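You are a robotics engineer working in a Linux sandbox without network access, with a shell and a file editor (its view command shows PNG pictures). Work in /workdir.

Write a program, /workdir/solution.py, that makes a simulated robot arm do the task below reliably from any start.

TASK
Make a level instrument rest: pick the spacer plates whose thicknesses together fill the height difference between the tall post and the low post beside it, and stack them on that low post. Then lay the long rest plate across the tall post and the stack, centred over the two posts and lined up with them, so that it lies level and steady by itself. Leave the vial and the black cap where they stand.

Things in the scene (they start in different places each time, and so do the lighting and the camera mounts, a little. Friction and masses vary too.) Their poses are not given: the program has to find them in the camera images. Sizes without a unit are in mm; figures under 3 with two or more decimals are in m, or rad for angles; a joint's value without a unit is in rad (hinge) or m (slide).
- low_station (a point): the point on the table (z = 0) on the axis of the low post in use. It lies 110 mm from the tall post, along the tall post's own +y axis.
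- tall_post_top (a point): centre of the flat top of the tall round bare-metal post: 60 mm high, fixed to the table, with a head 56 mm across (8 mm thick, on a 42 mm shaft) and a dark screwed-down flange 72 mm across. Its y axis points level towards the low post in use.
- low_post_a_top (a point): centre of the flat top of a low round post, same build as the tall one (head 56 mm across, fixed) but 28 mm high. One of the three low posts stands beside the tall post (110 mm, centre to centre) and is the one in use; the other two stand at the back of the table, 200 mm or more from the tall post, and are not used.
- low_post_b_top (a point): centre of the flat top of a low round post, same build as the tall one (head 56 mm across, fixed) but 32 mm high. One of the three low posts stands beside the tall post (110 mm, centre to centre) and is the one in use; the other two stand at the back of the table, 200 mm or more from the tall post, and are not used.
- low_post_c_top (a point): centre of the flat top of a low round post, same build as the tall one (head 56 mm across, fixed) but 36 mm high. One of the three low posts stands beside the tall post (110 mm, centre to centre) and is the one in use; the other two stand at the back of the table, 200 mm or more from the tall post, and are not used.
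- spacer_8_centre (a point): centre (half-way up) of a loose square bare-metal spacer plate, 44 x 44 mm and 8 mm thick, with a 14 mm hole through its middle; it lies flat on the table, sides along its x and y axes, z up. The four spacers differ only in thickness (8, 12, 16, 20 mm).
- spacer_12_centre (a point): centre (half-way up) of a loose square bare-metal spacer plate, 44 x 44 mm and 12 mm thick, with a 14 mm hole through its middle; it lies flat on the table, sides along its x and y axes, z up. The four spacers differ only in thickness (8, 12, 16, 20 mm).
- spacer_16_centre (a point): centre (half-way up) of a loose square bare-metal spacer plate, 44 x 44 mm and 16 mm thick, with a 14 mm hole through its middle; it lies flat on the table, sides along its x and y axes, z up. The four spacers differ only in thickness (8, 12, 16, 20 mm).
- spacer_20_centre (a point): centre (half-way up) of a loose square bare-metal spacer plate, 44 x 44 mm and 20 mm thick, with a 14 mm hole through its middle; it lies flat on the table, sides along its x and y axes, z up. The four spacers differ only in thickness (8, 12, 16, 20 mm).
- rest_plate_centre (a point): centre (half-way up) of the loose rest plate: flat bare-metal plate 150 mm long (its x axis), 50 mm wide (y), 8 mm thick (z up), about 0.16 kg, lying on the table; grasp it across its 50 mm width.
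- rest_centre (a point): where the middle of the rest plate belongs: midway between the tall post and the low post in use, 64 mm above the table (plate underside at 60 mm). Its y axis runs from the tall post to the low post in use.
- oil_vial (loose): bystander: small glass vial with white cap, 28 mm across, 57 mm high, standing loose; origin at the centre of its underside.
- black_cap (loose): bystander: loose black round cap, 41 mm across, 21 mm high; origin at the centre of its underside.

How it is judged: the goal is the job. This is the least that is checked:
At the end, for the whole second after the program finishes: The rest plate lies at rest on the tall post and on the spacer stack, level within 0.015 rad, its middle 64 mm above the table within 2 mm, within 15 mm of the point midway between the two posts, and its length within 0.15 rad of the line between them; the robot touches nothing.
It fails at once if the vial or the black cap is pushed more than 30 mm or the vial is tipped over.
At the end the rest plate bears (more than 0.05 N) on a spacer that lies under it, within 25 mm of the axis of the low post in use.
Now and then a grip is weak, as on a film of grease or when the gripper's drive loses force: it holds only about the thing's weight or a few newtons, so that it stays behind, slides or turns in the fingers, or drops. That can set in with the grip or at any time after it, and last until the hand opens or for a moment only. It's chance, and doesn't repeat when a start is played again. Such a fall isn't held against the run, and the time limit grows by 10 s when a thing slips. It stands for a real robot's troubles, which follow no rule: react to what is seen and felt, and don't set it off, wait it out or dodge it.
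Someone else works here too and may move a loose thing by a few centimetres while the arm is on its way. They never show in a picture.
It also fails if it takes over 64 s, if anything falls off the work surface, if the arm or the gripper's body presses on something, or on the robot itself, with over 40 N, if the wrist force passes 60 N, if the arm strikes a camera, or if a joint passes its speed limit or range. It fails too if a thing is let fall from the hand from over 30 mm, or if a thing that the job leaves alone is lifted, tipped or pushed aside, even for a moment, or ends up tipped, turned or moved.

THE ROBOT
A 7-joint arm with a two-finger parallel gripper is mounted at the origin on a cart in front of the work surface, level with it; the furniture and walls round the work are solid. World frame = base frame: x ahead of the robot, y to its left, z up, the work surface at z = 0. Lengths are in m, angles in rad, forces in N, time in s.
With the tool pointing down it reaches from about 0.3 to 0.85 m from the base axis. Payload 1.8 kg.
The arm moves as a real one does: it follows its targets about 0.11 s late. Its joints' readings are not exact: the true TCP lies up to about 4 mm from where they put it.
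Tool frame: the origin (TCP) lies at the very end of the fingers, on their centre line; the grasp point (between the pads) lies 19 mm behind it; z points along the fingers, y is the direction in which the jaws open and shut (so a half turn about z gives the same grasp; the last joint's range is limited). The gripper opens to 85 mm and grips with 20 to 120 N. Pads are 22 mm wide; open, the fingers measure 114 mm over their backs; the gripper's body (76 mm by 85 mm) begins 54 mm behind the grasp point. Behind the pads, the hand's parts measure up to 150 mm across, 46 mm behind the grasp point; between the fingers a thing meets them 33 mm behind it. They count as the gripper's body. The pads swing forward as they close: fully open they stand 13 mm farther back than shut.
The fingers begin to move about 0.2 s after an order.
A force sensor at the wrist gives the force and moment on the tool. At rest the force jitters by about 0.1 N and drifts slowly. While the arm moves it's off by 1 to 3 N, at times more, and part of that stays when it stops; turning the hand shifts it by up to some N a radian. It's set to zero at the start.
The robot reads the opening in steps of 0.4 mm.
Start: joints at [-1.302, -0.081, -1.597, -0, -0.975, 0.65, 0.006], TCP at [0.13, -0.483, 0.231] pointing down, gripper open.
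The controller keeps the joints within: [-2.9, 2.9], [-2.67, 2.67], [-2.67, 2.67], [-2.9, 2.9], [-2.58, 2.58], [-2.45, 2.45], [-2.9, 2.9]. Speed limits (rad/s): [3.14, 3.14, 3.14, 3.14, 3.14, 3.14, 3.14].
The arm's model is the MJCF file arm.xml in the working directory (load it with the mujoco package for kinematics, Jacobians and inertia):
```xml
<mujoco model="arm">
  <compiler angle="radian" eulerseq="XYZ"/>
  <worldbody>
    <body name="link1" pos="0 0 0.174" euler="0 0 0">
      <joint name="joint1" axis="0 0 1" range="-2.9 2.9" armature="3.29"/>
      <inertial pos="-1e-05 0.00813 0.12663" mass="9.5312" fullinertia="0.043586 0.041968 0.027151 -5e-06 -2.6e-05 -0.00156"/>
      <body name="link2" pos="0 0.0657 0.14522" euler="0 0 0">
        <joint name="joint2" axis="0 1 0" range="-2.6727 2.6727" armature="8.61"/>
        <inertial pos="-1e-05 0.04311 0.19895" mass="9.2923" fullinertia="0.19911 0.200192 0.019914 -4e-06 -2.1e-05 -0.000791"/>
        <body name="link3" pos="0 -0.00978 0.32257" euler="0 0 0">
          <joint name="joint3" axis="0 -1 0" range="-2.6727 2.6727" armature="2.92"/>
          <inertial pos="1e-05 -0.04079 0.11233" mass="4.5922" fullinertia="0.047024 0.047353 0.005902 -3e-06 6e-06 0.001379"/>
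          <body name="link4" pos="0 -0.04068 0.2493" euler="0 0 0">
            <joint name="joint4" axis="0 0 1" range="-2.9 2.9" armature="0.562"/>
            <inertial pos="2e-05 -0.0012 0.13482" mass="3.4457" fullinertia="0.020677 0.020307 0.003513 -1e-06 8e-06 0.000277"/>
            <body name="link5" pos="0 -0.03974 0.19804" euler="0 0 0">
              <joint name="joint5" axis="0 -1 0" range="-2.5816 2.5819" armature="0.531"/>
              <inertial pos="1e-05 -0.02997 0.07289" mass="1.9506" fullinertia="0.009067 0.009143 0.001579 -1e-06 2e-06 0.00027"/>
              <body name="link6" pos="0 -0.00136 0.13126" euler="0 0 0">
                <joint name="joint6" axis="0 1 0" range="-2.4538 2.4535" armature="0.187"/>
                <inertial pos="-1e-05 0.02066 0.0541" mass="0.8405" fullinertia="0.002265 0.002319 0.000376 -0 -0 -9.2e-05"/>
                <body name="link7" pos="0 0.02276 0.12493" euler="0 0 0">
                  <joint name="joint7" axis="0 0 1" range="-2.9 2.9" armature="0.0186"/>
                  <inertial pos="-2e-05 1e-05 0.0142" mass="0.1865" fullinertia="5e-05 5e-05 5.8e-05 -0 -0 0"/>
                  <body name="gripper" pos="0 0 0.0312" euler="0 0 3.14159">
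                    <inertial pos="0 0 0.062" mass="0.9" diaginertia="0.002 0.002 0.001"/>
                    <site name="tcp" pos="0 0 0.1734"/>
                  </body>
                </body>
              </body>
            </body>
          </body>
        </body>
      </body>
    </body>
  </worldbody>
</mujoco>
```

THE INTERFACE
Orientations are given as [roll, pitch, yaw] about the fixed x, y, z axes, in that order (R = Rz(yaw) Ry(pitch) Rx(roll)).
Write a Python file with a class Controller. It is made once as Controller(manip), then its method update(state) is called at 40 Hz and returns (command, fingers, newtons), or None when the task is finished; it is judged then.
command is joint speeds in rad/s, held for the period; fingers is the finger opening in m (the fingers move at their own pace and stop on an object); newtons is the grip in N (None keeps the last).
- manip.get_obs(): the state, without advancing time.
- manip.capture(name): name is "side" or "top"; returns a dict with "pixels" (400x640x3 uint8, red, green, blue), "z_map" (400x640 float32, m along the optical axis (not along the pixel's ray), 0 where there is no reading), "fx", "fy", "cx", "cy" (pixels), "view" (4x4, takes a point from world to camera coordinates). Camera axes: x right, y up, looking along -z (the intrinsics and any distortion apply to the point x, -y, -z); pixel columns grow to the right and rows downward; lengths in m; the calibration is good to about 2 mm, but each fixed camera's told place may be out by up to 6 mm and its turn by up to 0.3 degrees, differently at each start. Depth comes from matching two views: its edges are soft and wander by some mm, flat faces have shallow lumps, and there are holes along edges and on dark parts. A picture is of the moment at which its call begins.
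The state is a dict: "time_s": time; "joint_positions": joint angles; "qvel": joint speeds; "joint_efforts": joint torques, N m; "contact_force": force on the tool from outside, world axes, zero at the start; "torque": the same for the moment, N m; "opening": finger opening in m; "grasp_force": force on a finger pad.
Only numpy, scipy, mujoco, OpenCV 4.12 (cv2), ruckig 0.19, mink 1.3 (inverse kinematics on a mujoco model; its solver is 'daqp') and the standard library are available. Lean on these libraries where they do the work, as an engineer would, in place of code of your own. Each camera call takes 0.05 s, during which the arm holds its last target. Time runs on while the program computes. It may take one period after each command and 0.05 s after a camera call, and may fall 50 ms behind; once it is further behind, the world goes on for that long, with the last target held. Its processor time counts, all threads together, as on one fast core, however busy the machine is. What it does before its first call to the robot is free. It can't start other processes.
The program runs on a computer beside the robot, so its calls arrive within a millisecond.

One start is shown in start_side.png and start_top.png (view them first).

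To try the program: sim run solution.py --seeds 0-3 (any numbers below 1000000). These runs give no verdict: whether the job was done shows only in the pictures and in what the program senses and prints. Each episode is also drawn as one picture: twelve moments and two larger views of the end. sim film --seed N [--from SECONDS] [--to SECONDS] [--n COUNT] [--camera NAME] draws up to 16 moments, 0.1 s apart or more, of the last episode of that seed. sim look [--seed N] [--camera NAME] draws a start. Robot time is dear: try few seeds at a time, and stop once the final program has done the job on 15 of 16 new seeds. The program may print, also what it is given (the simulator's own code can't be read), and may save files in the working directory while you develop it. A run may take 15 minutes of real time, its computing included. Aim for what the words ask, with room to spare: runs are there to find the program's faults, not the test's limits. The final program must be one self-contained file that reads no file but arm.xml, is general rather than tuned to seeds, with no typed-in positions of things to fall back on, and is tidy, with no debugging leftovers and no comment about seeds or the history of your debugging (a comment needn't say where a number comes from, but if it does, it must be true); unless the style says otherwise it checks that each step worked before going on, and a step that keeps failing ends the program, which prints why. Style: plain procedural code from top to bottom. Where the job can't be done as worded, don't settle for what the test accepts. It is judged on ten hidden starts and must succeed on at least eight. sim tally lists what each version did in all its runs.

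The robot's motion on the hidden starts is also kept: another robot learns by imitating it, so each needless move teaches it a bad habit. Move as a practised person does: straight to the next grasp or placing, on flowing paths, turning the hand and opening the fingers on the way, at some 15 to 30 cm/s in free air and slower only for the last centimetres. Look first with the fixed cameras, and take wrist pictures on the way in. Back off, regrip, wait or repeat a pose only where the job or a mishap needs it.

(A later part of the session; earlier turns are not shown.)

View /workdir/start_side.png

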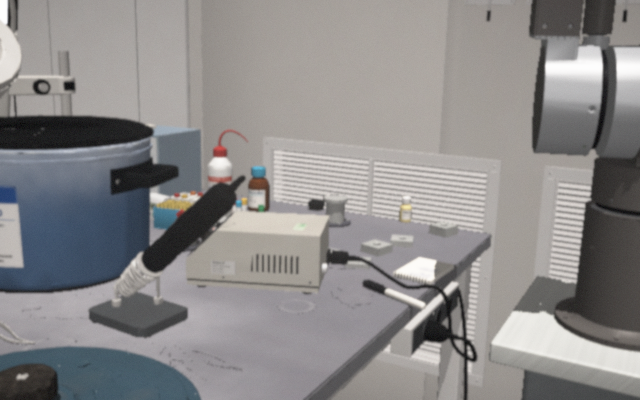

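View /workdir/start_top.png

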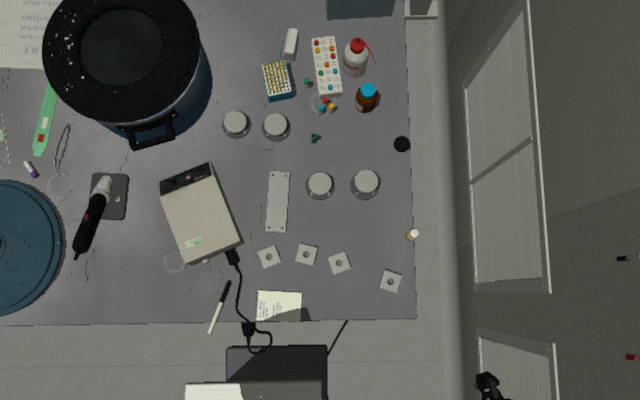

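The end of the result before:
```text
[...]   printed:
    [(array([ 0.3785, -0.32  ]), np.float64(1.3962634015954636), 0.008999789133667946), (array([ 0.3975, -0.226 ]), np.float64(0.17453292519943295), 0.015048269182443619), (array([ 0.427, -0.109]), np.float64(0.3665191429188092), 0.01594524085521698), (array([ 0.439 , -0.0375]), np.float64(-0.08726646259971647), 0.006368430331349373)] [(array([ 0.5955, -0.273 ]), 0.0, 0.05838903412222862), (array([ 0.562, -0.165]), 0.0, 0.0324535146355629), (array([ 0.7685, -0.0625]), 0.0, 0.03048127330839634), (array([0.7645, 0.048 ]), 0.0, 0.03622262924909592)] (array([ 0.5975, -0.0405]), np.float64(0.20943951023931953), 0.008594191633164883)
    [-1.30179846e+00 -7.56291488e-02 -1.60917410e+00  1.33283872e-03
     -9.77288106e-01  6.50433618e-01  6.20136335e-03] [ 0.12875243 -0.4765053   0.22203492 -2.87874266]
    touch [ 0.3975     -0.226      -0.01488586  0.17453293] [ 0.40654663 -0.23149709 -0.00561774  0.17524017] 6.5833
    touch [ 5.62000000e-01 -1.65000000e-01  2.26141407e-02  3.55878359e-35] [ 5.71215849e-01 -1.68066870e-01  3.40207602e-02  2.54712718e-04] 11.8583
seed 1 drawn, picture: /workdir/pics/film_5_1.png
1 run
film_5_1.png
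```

```bash
cd /workdir; python -c "import matplotlib" ; cat > a1.py <<'E'
import pickle,numpy as np,cv2
np.set_printoptions(precision=1,suppress=True,linewidth=200)
log,pics=pickle.load(open('exp1.pkl','rb'))
for i,l in enumerate(log):
    t=l['time_s']
    if i%6==0 or 6.2<t<7.2 and i%2==0 or 7.5<t<8.2: print('%.3f'%t,l['p'][:3]*1e3,(l['m']-l['p'])*1e3,(l['joint_positions']-l['cmd'])*1e3,l['contact_force'],'%.1f %.1f %.1f'%(l['f']*1e3,l['opening']*1e3,l['grasp_force']))
ims=[]
for tag,o,t,s in pics[1:]:
    im=cv2.resize(t['pixels'][90:330,200:440,::-1],None,fx=2,fy=2,interpolation=cv2.INTER_CUBIC); cv2.putText(im,tag+' %.1f'%o['time_s'],(5,20),0,.7,(0,255,255),2); ims.append(im)
while len(ims)%4: ims.append(ims[0]*0)
cv2.imwrite('v.png',np.vstack([np.hstack(ims[i:i+4]) for i in range(0,len(ims),4)]))
E
python a1.py
```

View /workdir/pics/film_5_1.png

View /workdir/v.png

```text
0.958 [ 128.8 -476.5  222. ] [0. 0. 0. 0.] [-1.2 20.7 19.7  1.3 -0.9 17.7 -1.1] [ 0.1  0.4 -0.3] 85.0 85.5 0.0
1.108 [ 128.8 -476.5  222. ] [0.1 0.1 1.3 0.2] [-1.   6.   8.5  1.4 -1.9  6.5 -1.1] [-0.6  2.4 -1.1] 85.0 85.5 0.0
1.258 [ 128.8 -476.4  222. ] [ 0.5 -2.9  5.9 -1.5] [-1.2 -3.5  8.2  0.6 -1.   1.3  0.3] [ 0.3  0.6 -0.1] 68.0 85.1 0.0
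1.408 [ 134.2 -471.4  219.3] [ -4.9  -9.2   9.3 -58.1] [-14.1   4.1  21.   -0.6   2.9   6.2  44. ] [-0.1 -0.  -0.1] 68.0 85.1 0.0
1.558 [ 151.2 -455.6  211. ] [ -13.8  -22.4   17.8 -166. ] [-39.6  17.3  48.3  -1.4   9.7  16.6 126.4] [-0.6 -0.2  0.4] 68.0 69.3 0.0
1.708 [ 174.7 -433.7  199.5] [ -18.   -29.    20.6 -228. ] [-55.7  21.3  56.5  -1.2  13.8  21.6 172.2] [-0.5 -0.3 -0.5] 68.0 68.1 0.0
1.858 [ 198.5 -411.5  187.8] [ -17.5  -28.8   20.7 -234.4] [-58.8  15.9  52.2  -1.   11.4  21.  175.4] [0.2 1.2 1.9] 68.0 68.1 0.0
2.008 [ 222.2 -389.4  176.1] [ -16.7  -28.7   20.8 -234.6] [-61.    9.8  47.3  -1.    9.   19.4 173.4] [ 0.5  0.9 -0.5] 68.0 68.1 0.0
2.208 [ 246.  -367.2  164.4] [ -12.   -23.8   18.3 -193.8] [-50.5   1.   35.5  -0.8   5.6  15.5 143.2] [ 1.   3.  -0.9] 68.0 68.1 0.0
2.358 [ 269.8 -345.1  152.8] [ -15.8  -28.3   20.8 -232.1] [-64.4  -3.3  37.4  -2.    1.2  15.9 167.7] [0.1 1.5 0.3] 68.0 68.1 0.0
2.508 [ 293.5 -322.9  141.1] [ -16.4  -26.4   20.2 -234.4] [-65.4 -10.2  31.5  -2.   -6.   14.7 169. ] [-0.3  2.7  0.3] 68.0 68.1 0.0
2.708 [ 317.3 -300.8  129.4] [ -13.6  -24.9   21.3 -208.7] [-58.7 -21.9  23.9  -3.2  -8.4  12.  150.3] [-2.6 -0.5  0.5] 68.0 68.1 0.0
2.858 [ 341.1 -278.6  117.7] [ -14.1  -27.4   23.2 -233. ] [-65.1 -30.5  20.5  -2.4 -11.7  11.  168.2] [-0.2  1.9 -0.8] 68.0 68.1 0.0
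3.058 [ 364.8 -256.5  106.1] [ -12.2  -24.4   21.2 -208.3] [-56.9 -34.2  13.2  -3.2 -13.7   9.  152. ] [-3.6  0.1 -0.6] 68.0 68.1 0.0
3.208 [ 385.9 -236.8   95.7] [ -10.5  -23.9   21.  -204.3] [-54.5 -39.2   8.1  -2.3 -14.1   6.3 150.3] [-0.1  1.3 -1.6] 68.0 68.1 0.0
3.358 [ 396.3 -227.1   90.6] [  -3.2  -12.8   13.2 -104.1] [-25.9 -26.    3.4  -1.8  -6.8   2.7  78.6] [-1.5  2.4 -0.7] 68.0 68.1 0.0
3.508 [ 397.5 -226.    90. ] [  3.7  -4.5   8.3 -16.7] [ -3.  -12.6   4.9  -1.8   0.3   0.6  14.1] [-1.   2.6 -0.5] 68.0 68.1 0.0
3.758 [ 397.5 -226.    83.5] [ 6.8 -5.1 15.3 -0.4] [ -0.5 -15.6  16.9  -2.1  -4.4   7.4   0.5] [-1.1  2.3 -0.3] 68.0 68.1 0.0
3.908 [ 397.5 -226.    68.7] [11.  -7.5 25.3  0. ] [ -0.5 -23.   30.9  -2.2 -10.7  14.1   0.2] [-1.3  1.8  0.7] 68.0 68.1 0.0
4.058 [ 397.5 -226.    53.7] [ 8.9 -6.3 22.9  0. ] [ -0.6 -22.4  27.3  -2.1 -12.5  15.2   0.1] [-1.1  2.5 -0.4] 68.0 68.1 0.0
4.208 [ 397.5 -226.    38.7] [ 8.2 -5.9 21.5  0.2] [ -0.6 -23.2  23.9  -2.1 -12.5  14.4   0. ] [-0.9  1.7 -0.2] 68.0 68.1 0.0
4.358 [ 397.5 -226.    23.7] [ 8.4 -5.7 21.3  0.7] [ -0.1 -24.8  22.2  -2.1 -12.9  14.1   0. ] [-0.7  2.   0.4] 68.0 68.1 0.0
4.508 [ 397.5 -226.     9.2] [ 8.5 -5.7 20.5  1. ] [  0.1 -25.2  20.4  -2.2 -12.6  13.2   0. ] [-1.1  2.2 -0. ] 68.0 68.1 0.0
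4.658 [ 397.5 -226.     5. ] [ 7.9 -5.4 10.7  0.9] [ 0.  -9.9 13.6 -2.1 -2.1  3.6  0. ] [-0.7  1.7 -0.9] 68.0 68.1 0.0
4.808 [ 397.5 -226.     5. ] [ 8.2 -5.5  7.9  1. ] [ 0.1 -4.9 12.  -2.2  1.8  0.3  0. ] [-1.1  2.2  0. ] 68.0 68.1 0.0
4.958 [ 397.5 -226.     4.3] [ 8.3 -5.4  8.4  0.8] [ 0.  -6.  12.  -1.7  1.3  0.7 -0. ] [-1.6  2.  -0.5] 68.0 68.1 0.0
5.108 [ 397.5 -226.     2.5] [ 9.  -5.7 10.3  0.8] [ 0.1 -9.1 13.3 -1.5 -0.1  1.8  0. ] [-1.2  2.1 -0.1] 68.0 68.1 0.0
5.258 [ 397.5 -226.     0.7] [ 9.8 -6.1 10.7  0.8] [ 0.1 -9.3 14.  -1.5  0.3  1.4  0. ] [-1.   2.4 -0.2] 68.0 68.1 0.0
5.408 [ 397.5 -226.    -1.1] [ 8.8 -5.5  9.8  0.8] [ 0.1 -8.5 13.  -1.5 -0.1  1.8  0. ] [-1.3  2.  -0.2] 68.0 68.1 0.0
5.558 [ 397.5 -226.    -2.9] [ 8.9 -5.6  9.8  0.8] [ 0.1 -8.3 13.  -1.5  0.1  1.7  0. ] [-0.8  2.   0. ] 68.0 68.1 0.0
5.708 [ 397.5 -226.    -4.7] [ 8.8 -5.6  9.7  0.8] [ 0.1 -8.3 12.9 -1.5  0.1  1.7 -0. ] [-1.4  2.  -0.3] 68.0 68.1 0.0
5.858 [ 397.5 -226.    -6.5] [ 8.9 -5.4  9.7  0.6] [ 0.1 -8.3 12.9 -1.   0.1  1.7  0. ] [-1.2  1.9 -0.1] 68.0 68.1 0.0
6.008 [ 397.5 -226.    -8.3] [ 9.  -5.4  9.7  0.6] [ 0.1 -8.3 12.9 -1.   0.1  1.7 -0. ] [-1.5  2.  -0. ] 68.0 68.1 0.0
6.158 [ 397.5 -226.   -10.1] [ 9.  -5.5  9.6  0.6] [ 0.1 -8.3 12.9 -1.1  0.1  1.7  0. ] [-1.1  2.1 -0.2] 68.0 68.1 0.0
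6.208 [ 397.5 -226.   -10.7] [ 9.  -5.5  9.6  0.6] [ 0.1 -8.3 12.9 -1.   0.1  1.6 -0. ] [-1.4  2.1 -0. ] 68.0 68.1 0.0
6.258 [ 397.5 -226.   -11.3] [ 9.  -5.5  9.6  0.6] [ 0.1 -8.3 12.9 -1.   0.1  1.6  0. ] [-1.4  2.2 -0.1] 68.0 68.1 0.0
6.308 [ 397.5 -226.   -11.9] [ 9.  -5.5  9.6  0.6] [ 0.1 -8.3 12.9 -1.1  0.1  1.6 -0. ] [-1.4  2.1 -0.2] 68.0 68.1 0.0
6.358 [ 397.5 -226.   -12.5] [ 9.  -5.5  9.6  0.6] [ 0.1 -8.3 12.8 -1.   0.1  1.6 -0. ] [-1.4  2.2 -0.3] 68.0 68.1 0.0
6.408 [ 397.5 -226.   -13.1] [ 9.  -5.5  9.6  0.6] [ 0.1 -8.3 12.8 -1.   0.1  1.6  0. ] [-1.4  2.1  0. ] 68.0 68.1 0.0
6.458 [ 397.5 -226.   -13.7] [ 9.  -5.5  9.6  0.6] [ 0.1 -8.3 12.8 -1.1  0.1  1.6 -0. ] [-1.4  2.1 -0.2] 68.0 68.1 0.0
6.508 [ 397.5 -226.   -14.3] [ 9.1 -5.5  9.6  0.6] [ 0.1 -8.3 12.8 -1.   0.1  1.6  0. ] [-1.1  1.9 -0.1] 68.0 68.1 0.0
6.558 [ 397.5 -226.   -14.9] [ 9.1 -5.5  9.6  0.6] [ 0.1 -8.3 12.8 -1.1  0.1  1.6  0. ] [-1.1  2.2 -0.1] 68.0 68.1 0.0
6.608 [ 397.5 -226.   -14.9] [ 9.1 -5.5  9.3  0.5] [ 0.1 -7.4 13.  -1.1  0.7  1.9  0.2] [-1.5  2.7  3.8] 68.0 68.1 2.0
6.658 [ 397.5 -226.   -14.9] [ 9.  -5.5  9.2  0.6] [ 0.1 -6.8 13.3 -1.2  1.   2.4  0.2] [-1.9  2.8  9.7] 68.0 68.1 5.2
6.708 [ 397.5 -226.   -14.9] [ 9.  -5.5  9.1  0.4] [ 0.1 -6.6 13.5 -1.1  1.   2.7  0.3] [-2.1  3.2 10.7] 68.0 68.1 5.5
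6.758 [ 397.5 -226.   -14.9] [ 9.1 -5.5  9.2  0.5] [ 0.1 -6.6 13.6 -1.2  1.1  2.7  0.3] [-2.2  3.2 10. ] 68.0 68.1 5.1
6.808 [ 397.5 -226.   -14.9] [ 9.1 -5.5  9.2  0.4] [ 0.1 -6.6 13.6 -1.2  1.1  2.8  0.3] [-2.1  3.3  9.4] 68.0 68.1 4.8
6.858 [ 397.5 -226.   -14.9] [ 9.1 -5.5  9.2  0.4] [ 0.1 -6.6 13.6 -1.2  1.1  2.8  0.3] [-2.2  3.3  9.4] 68.0 68.1 4.7
6.908 [ 397.5 -226.   -14.9] [ 9.1 -5.5  9.2  0.4] [ 0.1 -6.6 13.6 -1.2  1.1  2.8  0.3] [-2.2  3.2  9.5] 68.0 68.1 4.8
6.958 [ 397.5 -226.   -14.9] [ 9.1 -5.5  9.2  0.4] [ 0.1 -6.6 13.6 -1.2  1.1  2.8  0.3] [-2.2  3.3  9.5] 68.0 68.1 4.8
7.108 [ 397.5 -226.   -14.7] [ 9.1 -5.5  9.   0.4] [ 0.1 -6.3 13.5 -1.2  1.3  2.6  0.3] [-2.1  3.3  9.5] 68.0 68.1 4.8
7.158 [ 397.5 -226.   -13.6] [ 9.1 -5.5  7.8  0.4] [ 0.1 -4.1 13.  -1.2  2.8  1.4  0.3] [-2.1  3.2  9.4] 68.0 68.1 4.8
7.308 [ 397.5 -226.    -6.6] [ 9.1 -5.5  0.9  0.4] [ 0.1  8.3  9.3 -1.1 11.6 -6.1  0.3] [-2.1  3.2  7.2] 68.0 68.1 3.6
7.458 [ 397.5 -226.    -5.9] [ 8.9 -5.4  4.   0.7] [ 0.1  0.7  8.7 -1.1  7.8 -4.4 -0. ] [-1.2  1.9  0.6] 68.0 68.1 0.0
7.508 [ 397.5 -226.    -5.9] [ 8.6 -5.2  4.8  0.7] [ 0.2 -1.4  8.5 -1.1  6.5 -3.5 -0. ] [-1.   1.7  0.2] 68.0 68.1 0.0
7.533 [ 397.5 -226.    -5.9] [ 8.  -4.9  4.9  0.6] [ 0.1 -2.   8.1 -1.   5.7 -2.9 -0. ] [-1.4  2.  -0.3] 30.0 68.1 0.0
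7.558 [ 397.5 -226.    -5.9] [ 7.5 -4.6  4.9  0.6] [ 0.  -2.3  7.9 -1.   4.9 -2.2  0. ] [-1.6  2.  -0.4] 30.0 68.1 0.0
7.583 [ 397.5 -226.    -5.9] [ 7.2 -4.5  5.   0.6] [ 0.  -2.6  7.9 -1.   4.4 -1.7  0. ] [-1.6  2.1 -0.4] 30.0 68.1 0.0
7.608 [ 397.5 -226.    -5.9] [ 7.2 -4.4  5.1  0.6] [ 0.1 -2.9  8.  -1.   4.  -1.5  0. ] [-1.4  2.2 -0.5] 30.0 68.1 0.0
7.633 [ 397.5 -226.    -5.9] [ 7.3 -4.5  5.3  0.6] [ 0.1 -3.2  8.1 -1.   3.9 -1.4  0. ] [-1.2  2.1 -0.3] 30.0 68.1 0.0
7.658 [ 397.5 -226.    -5.9] [ 7.4 -4.5  5.5  0.6] [ 0.1 -3.5  8.2 -1.1  3.8 -1.5  0. ] [-1.2  1.8 -0. ] 30.0 68.1 0.0
7.683 [ 397.5 -226.    -5.9] [ 7.4 -4.6  5.6  0.6] [ 0.1 -3.8  8.2 -1.1  3.8 -1.5  0. ] [-0.9  1.7 -0.1] 30.0 68.1 0.0
7.708 [ 397.5 -226.    -5.9] [ 7.3 -4.5  5.7  0.6] [ 0.1 -4.   8.2 -1.1  3.6 -1.3 -0. ] [-0.9  1.9 -0.2] 30.0 68.1 0.0
7.733 [ 397.5 -226.    -5.9] [ 7.2 -4.4  5.8  0.6] [ 0.1 -4.1  8.2 -1.   3.3 -1.  -0. ] [-1.2  2.  -0.1] 30.0 68.1 0.0
7.758 [ 397.5 -226.    -5.9] [ 7.2 -4.4  5.9  0.6] [ 0.1 -4.2  8.4 -1.   3.  -0.7  0. ] [-1.2  1.9 -0.3] 30.0 65.4 0.0
7.783 [ 397.5 -226.    -5.9] [ 7.3 -4.5  6.1  0.6] [ 0.1 -4.4  8.7 -1.   2.8 -0.6  0. ] [-1.2  1.9 -0.3] 30.0 62.4 0.0
7.808 [ 397.5 -226.    -5.9] [ 7.5 -4.6  6.4  0.6] [ 0.1 -4.6  9.1 -1.   2.7 -0.5 -0. ] [-1.2  2.2 -0.1] 30.0 58.5 0.0
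7.833 [ 397.5 -226.    -5.9] [ 7.5 -4.8  6.7  0.7] [ 0.1 -4.7  9.6 -1.3  2.4 -0.1 -0. ] [-2.3  1.6  0. ] 30.0 55.1 0.1
7.858 [ 397.5 -226.    -5.9] [ 7.5 -4.8  6.9  0.5] [-0.1 -5.   9.9 -1.2  2.3  0.3  0. ] [-2.   2.2  0.1] 30.0 51.2 0.2
7.883 [ 397.5 -226.    -5.9] [ 7.7 -4.9  7.1  0.6] [-0.  -5.  10.2 -1.3  2.2  0.3 -0. ] [-1.8  1.7  0.2] 30.0 47.4 0.4
7.908 [ 397.5 -226.    -5.9] [ 7.9 -4.9  7.2  0.7] [ 0.  -5.1 10.5 -1.1  2.2  0.2 -0.1] [-2.   2.2  8.7] 30.0 43.9 8.3
7.933 [ 397.5 -226.    -5.9] [ 8.3 -5.2  7.9  0.7] [ 0.  -5.7 11.5 -1.3  1.9  0.9  0. ] [-2.7  2.   0.4] 30.0 43.1 42.2
7.958 [ 397.5 -226.    -5.9] [ 9.4 -5.7  8.2  0.6] [ 0.1 -5.8 11.8 -1.1  2.9 -0.8  0. ] [ 0.8  1.3 -0.2] 30.0 43.1 42.2
7.983 [ 397.5 -226.    -5.9] [ 9.5 -5.7  8.1  0.7] [ 0.2 -5.5 12.1 -1.   2.9 -0.6  0. ] [ 0.2  1.2 -0.4] 30.0 43.1 42.2
8.008 [ 397.5 -226.    -5.9] [ 8.7 -5.2  7.9  0.7] [ 0.1 -5.5 11.7 -1.   2.1  0.4  0. ] [-1.5  2.5 -0.5] 30.0 43.1 42.2
8.033 [ 397.5 -226.    -5.9] [ 8.2 -5.   7.7  0.6] [ 0.  -5.5 11.1 -1.1  1.8  0.6 -0. ] [-1.9  2.3 -1.2] 30.0 43.1 42.2
8.058 [ 397.5 -226.    -5.9] [ 8.1 -5.   7.5  0.5] [ 0.  -5.2 11.1 -1.   1.9  0.5 -0. ] [-1.8  2.4 -1.3] 30.0 43.1 42.2
8.083 [ 397.5 -226.    -5.9] [ 8.4 -5.1  7.6  0.6] [ 0.1 -5.2 11.3 -1.   2.1  0.2  0. ] [-1.2  2.1 -1.2] 30.0 43.1 42.2
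8.108 [ 397.5 -226.    -5.9] [ 8.7 -5.3  7.8  0.6] [ 0.1 -5.4 11.5 -1.   2.3  0.1  0. ] [-0.9  1.9 -0.9] 30.0 43.1 42.2
8.133 [ 397.5 -226.    -5.9] [ 8.9 -5.4  8.1  0.7] [ 0.1 -5.7 11.8 -1.1  2.2  0.2 -0. ] [-1.1  2.1 -0.6] 30.0 43.1 42.2
8.158 [ 397.5 -226.    -5.9] [ 9.1 -5.5  8.2  0.7] [ 0.1 -5.7 12.  -1.1  2.4  0.   0. ] [-0.6  1.9 -0.5] 30.0 43.1 42.2
8.183 [ 397.5 -226.    -5.9] [ 9.1 -5.5  8.   0.6] [ 0.1 -5.5 11.9 -1.   2.5 -0.2  0. ] [-0.4  1.7 -0.8] 30.0 43.1 42.2
8.208 [ 397.5 -226.    -5.9] [ 8.7 -5.3  7.8  0.6] [ 0.1 -5.4 11.6 -1.   2.2  0.2  0. ] [-1.1  2.3 -1.3] 30.0 43.1 42.2
8.358 [ 397.5 -226.    -5.7] [ 9.  -5.5  7.9  0.6] [ 0.1 -5.3 11.8 -1.1  2.5 -0.1 -0. ] [-0.9  1.7 -0.8] 30.0 43.1 42.2
8.508 [ 397.5 -226.     4.2] [ 8.7 -5.3 -1.7  0.5] [  0.   11.4   6.3  -1.   13.9 -10.5   0. ] [-0.7  1.8 -1.6] 30.0 43.1 42.2
8.658 [ 397.5 -226.    34.2] [  6.5  -4.  -19.4   0.4] [ -0.   38.2  -7.5  -0.9  32.  -27.5  -0. ] [-1.8  2.3 -2.9] 30.0 43.1 42.2
8.808 [ 397.5 -226.    66.3] [  8.6  -5.2 -17.8   0.5] [  0.1  31.4 -10.8  -1.   32.2 -30.8   0. ] [-0.5  1.5 -1. ] 30.0 43.1 42.2
8.958 [ 397.5 -226.    79.5] [10.1 -6.1  0.8  0.7] [  0.2   4.3   3.8  -1.1  14.1 -13.3   0. ] [-1.5  2.1  0.1] 30.0 43.1 42.2
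9.108 [ 398.1 -225.8   80. ] [ 8.2 -5.5  9.3  1.1] [-0.9 -7.8 11.3 -1.   2.6 -1.7 -1.6] [-1.   1.6 -0.5] 30.0 43.1 42.2
9.258 [ 411.4 -220.9   80. ] [-5.8 -9.1  9.2 12.4] [-21.9 -33.1 -11.6  -1.3  -9.3  -6.5 -33.9] [-2.   1.7 -0.8] 30.0 43.1 42.2
9.408 [ 444.4 -208.6   80. ] [-23.6 -14.3   9.6  27.7] [-47.2 -68.1 -44.3  -1.2 -26.2 -17.3 -74.5] [-2.5  2.1 -1.8] 30.0 43.1 42.2
9.558 [ 481.9 -194.7   80. ] [-26.5 -15.6   9.4  33.8] [-47.7 -76.7 -56.6  -1.  -27.8 -23.6 -81.1] [-0.9  2.6 -0.6] 30.0 43.1 42.3
9.708 [ 519.4 -180.8   80. ] [-26.6 -14.9   8.8  35.1] [-42.2 -77.2 -62.3  -0.9 -27.3 -26.8 -77.1] [-1.   2.3 -0.4] 30.0 43.1 42.3
9.858 [ 550.8 -169.2   80. ] [-20.7 -12.2   8.5  29.8] [-31.  -64.8 -53.4  -0.9 -22.4 -24.8 -60.5] [-0.4  1.8 -0.7] 30.0 43.1 42.3
10.008 [ 561.7 -165.1   80. ] [-2.5 -5.1  7.8 13.8] [ -9.1 -24.1 -11.4  -0.7  -8.7 -10.4 -22.7] [ 0.3  2.6 -0.9] 30.0 43.1 42.3
10.258 [ 562.  -165.    79.4] [ 6.8 -2.5  9.4  0.9] [-0.1 -5.9 11.8 -1.  -0.6  1.  -0.7] [-0.6  1.8 -0.6] 30.0 43.1 42.3
10.408 [ 562.  -165.    68.7] [ 7.4 -2.6 20.   0.4] [ -0.1 -17.5  20.2  -1.   -6.9  13.6  -0.2] [-1.3  2.  -0.8] 30.0 43.1 42.3
10.558 [ 562.  -165.    53.7] [12.8 -4.2 27.4  0.4] [ -0.1 -23.   28.6  -1.1  -7.6  15.4  -0.1] [-0.3  1.3 -0.6] 30.0 43.1 42.3
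10.708 [ 562.  -165.    39.9] [ 8.8 -3.  21.6  0.3] [ -0.1 -19.5  21.7  -0.9  -8.5  14.4  -0.1] [-1.3  1.9 -0.8] 30.0 43.1 42.3
10.858 [ 562.  -165.    37.1] [ 8.2 -2.8 10.6  0.3] [-0.1 -6.8 13.2 -0.9  0.3  3.5 -0. ] [-1.   2.5 -1.5] 30.0 43.1 42.3
11.008 [ 562.  -165.    37.1] [ 9.  -3.   9.3  0.4] [ 0.  -5.2 12.4 -1.   2.5  0.9 -0. ] [-0.9  2.1 -0.7] 30.0 43.1 42.3
11.158 [ 562.  -165.    36.1] [ 8.7 -2.9  9.7  0.3] [-0.1 -6.1 12.1 -0.9  2.1  1.8 -0. ] [-1.2  2.2 -1.7] 30.0 43.1 42.3
11.308 [ 562.  -165.    33.1] [ 9.8 -3.2 13.   0.4] [ -0.  -10.1  14.2  -1.    0.2   3.   -0. ] [-1.1  2.2 -0.9] 30.0 43.1 42.3
11.458 [ 562.  -165.    30.1] [ 9.7 -3.2 12.8  0.3] [-0.1 -9.8 14.2 -1.  -0.   2.9 -0. ] [-0.7  1.9 -1. ] 30.0 43.1 42.3
11.608 [ 562.  -165.    27.1] [ 9.1 -3.1 12.   0.3] [-0.1 -9.2 13.5 -1.  -0.1  3.  -0. ] [-1.2  2.1 -1.1] 30.0 43.1 42.3
11.758 [ 562.  -165.    24.1] [ 9.2 -3.1 11.9  0.3] [-0.1 -9.1 13.5 -1.   0.1  2.9 -0. ] [-0.8  2.  -1. ] 30.0 43.1 42.3
11.908 [ 562.  -165.    23.1] [ 9.4 -3.2 11.   0.2] [ 0.  -7.3 13.4 -1.1  1.6  2.7  0.3] [-1.7  2.2  5. ] 30.0 43.1 42.9
12.058 [ 562.  -165.    23.6] [ 9.4 -3.2 10.4  0.3] [-0.  -6.1 13.4 -1.1  2.6  3.   0.1] [-2.8  3.   9.8] 30.0 43.1 43.5
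12.208 [ 562.  -165.    23.6] [ 9.4 -3.2 10.4  0.3] [-0.  -6.2 13.3 -1.1  2.9  3.3  0.1] [-2.9  3.   9.7] 30.0 43.1 43.5
12.358 [ 562.  -165.    23.6] [ 9.4 -3.2 10.4  0.3] [ 0.  -6.3 13.1 -1.1  3.3  3.6  0.1] [-2.8  2.9  9.7] 68.0 43.1 43.5
12.508 [ 562.  -165.    23.6] [ 9.4 -3.2 10.4  0.3] [ 0.  -6.4 13.  -1.1  3.6  3.9  0.1] [-2.9  2.9  9.7] 68.0 43.1 43.5
12.658 [ 562.  -165.    23.6] [10.  -3.3  9.   0.3] [-0.1 -5.2 11.5 -1.   4.4 -0.8 -0. ] [-0.6  2.   0.2] 68.0 63.5 0.0
12.808 [ 562.  -165.    23.6] [ 9.5 -3.2  8.6  0.3] [-0.1 -5.1 10.9 -1.   4.4 -0.1 -0. ] [-1.5  2.3 -0.5] 68.0 68.1 0.0
12.958 [ 562.  -165.    30.6] [10.  -3.3  2.1  0.4] [-0.   3.8  7.4 -1.  11.1 -7.1 -0. ] [-0.7  2.2  0.1] 68.0 68.1 0.0
13.108 [ 562.  -165.    56.3] [  3.5  -1.4 -20.8   0.1] [ -0.2  29.1 -10.6  -0.8  21.9 -24.8  -0. ] [-1.7  2.9 -1.8] 68.0 68.1 0.0
13.258 [ 562.  -165.    82.4] [  6.9  -2.8 -15.3   0.5] [ -0.1  21.   -8.9  -1.8  21.  -24.9  -0. ] [-0.1  2.6 -0.4] 68.0 68.1 0.0
13.408 [ 562. -165.   90.] [10.9 -4.   6.7  0.6] [ 0.1 -2.4  9.  -2.   8.2 -7.9 -0. ] [-0.9  1.8  0.9] 68.0 68.1 0.0
13.558 [ 562.2 -164.4   90. ] [ 8.1 -3.8  9.8 -7.9] [-1.1 -6.3 11.6 -1.8  2.2 -0.7  7.3] [-0.9  2.1 -0.2] 68.0 68.1 0.0
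13.708 [ 564.2 -157.2   90. ] [  6.4 -10.3  10.4 -90.5] [-12.4  -6.8  12.2  -2.1   1.8  -0.1  78.6] [-0.8  1.5  0.1] 68.0 68.1 0.0
13.858 [ 568.8 -141.1   90. ] [   3.7  -17.7    9.9 -195.7] [-26.1  -7.5  10.5  -2.1   1.3  -0.3 170.1] [-1.   1.5 -0.9] 68.0 68.1 0.0
14.008 [ 574.2 -122.2   90. ] [   2.4  -19.3    9.6 -230.6] [-29.7 -10.    7.1  -1.8   0.3  -1.2 201.4] [-1.1  1.1 -0.7] 68.0 68.1 0.0
14.158 [ 579.6 -103.3   90. ] [   3.3  -19.    11.5 -233.1] [-29.3 -14.    6.3  -1.9  -0.9  -2.  204.4] [-0.9  2.   1. ] 68.0 68.1 0.0
14.358 [585.  -84.4  90. ] [   2.5  -18.1   11.1 -216.9] [-27.9 -15.2   4.6  -2.4  -3.   -2.3 189.6] [-2.5 -0.3  0.1] 68.0 68.1 0.0
14.508 [590.4 -65.6  90. ] [   0.8  -20.    11.3 -258.6] [-133.5  113.2  134.1   68.5 -130.1 -125.2   40.5] [ 1.8 -0.6 -1.7] 68.0 68.1 0.0
14.708 [595.1 -49.1  90. ] [ -14.6   15.4   42.3 -289.1] [-61.7 -27.5   5.4  56.7  17.5   7.8   4.8] [ 9.5 11.2  2.4] 68.0 68.1 0.0
14.858 [597.3 -41.3  90. ] [ -25.3    1.3   44.2 -343. ] [-58.9 -37.4 -13.8  18.9  25.6  32.8   4.8] [-3.8  3.2  1.4] 68.0 68.1 0.0
15.008 [597.5 -40.5  90. ] [ -21.9    3.5   47.7 -317.3] [-33.5 -38.8 -16.3 -15.2  29.4  33.3   4.8] [-2.5  1.6  0.3] 68.0 68.1 0.0
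15.258 [597.5 -40.5  83. ] [ -21.2   -1.7   56.  -315.5] [-34.6 -46.7 -27.2 -28.4  42.9  38.3   4.8] [-2.4  7.5 -0.2] 68.0 68.1 0.0
15.408 [597.5 -40.5  58.2] [ -22.3    0.8   78.  -313. ] [-32.  -38.7 -21.7 -24.4  34.1  33.8   4.8] [-2.4  2.2  0.3] 68.0 68.1 0.0
15.558 [597.5 -40.5  35. ] [ -21.5    1.7  101.1 -312.7] [-31.4 -36.5 -19.  -22.8  32.4  32.    4.8] [-2.4  1.8 -0.3] 68.0 68.1 0.0
15.708 [597.5 -40.5  30. ] [ -21.     2.2  106.3 -312.7] [-31.1 -36.1 -18.  -22.1  32.3  31.6   4.8] [-2.5  2.2 -0.4] 68.0 68.1 0.0
15.858 [597.5 -40.5  30. ] [ -20.9    2.3  106.4 -312.7] [-31.1 -36.2 -18.1 -21.9  32.7  31.6   4.8] [-2.6  2.4 -0.2] 68.0 68.1 0.0
16.108 [597.5 -40.5  30.6] [ -28.5  -20.8  110.8 -337.6] [-58.8 -61.  -42.2 -40.8  53.6  57.3   4.8] [-3.6 -9.1  0.3] 68.0 68.1 0.0
16.258 [597.5 -40.5  43.8] [ -21.9   -1.3   92.9 -315.7] [-35.1 -41.3 -24.7 -25.7  38.9  35.6   4.8] [-3.6  1.6 -0.2] 68.0 68.1 0.0
16.408 [597.5 -40.5  71.1] [ -21.1    1.3   65.4 -312.9] [-31.7 -37.7 -20.  -24.1  33.9  32.1   4.8] [-1.9  1.6  0.3] 68.0 68.1 0.0
16.558 [597.5 -40.5  88.4] [ -21.2    2.2   47.7 -312.5] [-31.  -36.2 -18.5 -22.8  32.4  31.6   4.8] [-2.2  1.9 -0.4] 68.0 68.1 0.0
16.708 [597.5 -40.5  90. ] [ -21.     2.7   46.1 -312.5] [-30.9 -36.  -18.1 -21.8  32.4  31.5   4.8] [-2.3  2.1 -0.2] 68.0 68.1 0.0
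16.858 [593.4 -42.2  90. ] [ -16.8    4.6   46.2 -269.6] [-31.  -36.4 -18.3 -38.7  32.9  31.6   4.8] [-2.   2.  -0.3] 68.0 68.1 0.0
17.008 [577.  -48.7  90. ] [  -1.9   21.    43.6 -103.6] [-18.1 -36.7 -18.5 -79.4  33.2  31.5   4.8] [-1.6  0.5  0.4] 68.0 68.1 0.0
17.158 [551.8 -58.9  90. ] [ 19.   50.6  37.  121.4] [137.5 -37.3 -18.7 -91.4  34.   31.1   4.8] [-1.7  9.5  0. ] 68.0 68.1 0.0
17.308 [526.  -69.2  90. ] [ 40.4  11.1  26.2 221.5] [  48.7   46.9   95.2  -29.9   13.2   25.2 -166. ] [ 5.3 -4.1  2. ] 68.0 68.1 0.0
17.508 [500.1 -79.6  90. ] [ 25.    4.   10.  207.4] [  17.6   38.5   53.4   -3.8   26.7   24.3 -188.8] [-3.3 -0.3  0.1] 68.0 68.1 0.0
17.658 [474.2 -90.   90. ] [ 33.9   7.3  10.9 261.7] [  27.7   54.6   67.6   -2.3   37.6   27.  -233.2] [-1.9  1.5 -0.5] 68.0 68.1 0.0
17.808 [ 448.9 -100.2   90. ] [ 33.4   7.1  11.2 261.4] [  30.4   52.8   64.4   -2.3   37.8   25.6 -230.3] [-1.2  1.7 -0.6] 68.0 68.1 0.0
17.958 [ 431.8 -107.1   90. ] [ 25.7   3.7  11.4 188.1] [  22.6   31.7   45.7   -2.4   30.3   20.5 -164.8] [-1.4  2.1 -0.6] 68.0 68.1 0.0
18.108 [ 427. -109.   90.] [15.  -0.8 11.7 80.9] [  8.4   1.7  21.3  -2.4  18.8  14.  -71.8] [-1.   2.  -0.2] 68.0 68.1 0.0
18.258 [ 427. -109.   90.] [11.4 -2.5 11.4 28.6] [  2.7  -8.4  12.7  -2.3  14.    9.8 -25.2] [-0.4  2.   0.2] 68.0 68.1 0.0
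18.408 [ 427. -109.   90.] [ 9.4 -2.3 10.4 13.8] [  1.6 -11.2   8.8  -1.7  11.7   8.3 -11.8] [-0.7  1.9 -0. ] 68.0 68.1 0.0
Traceback (most recent call last):
  File "<string>", line 1, in <module>
    import matplotlib
ModuleNotFoundError: No module named 'matplotlib'
```

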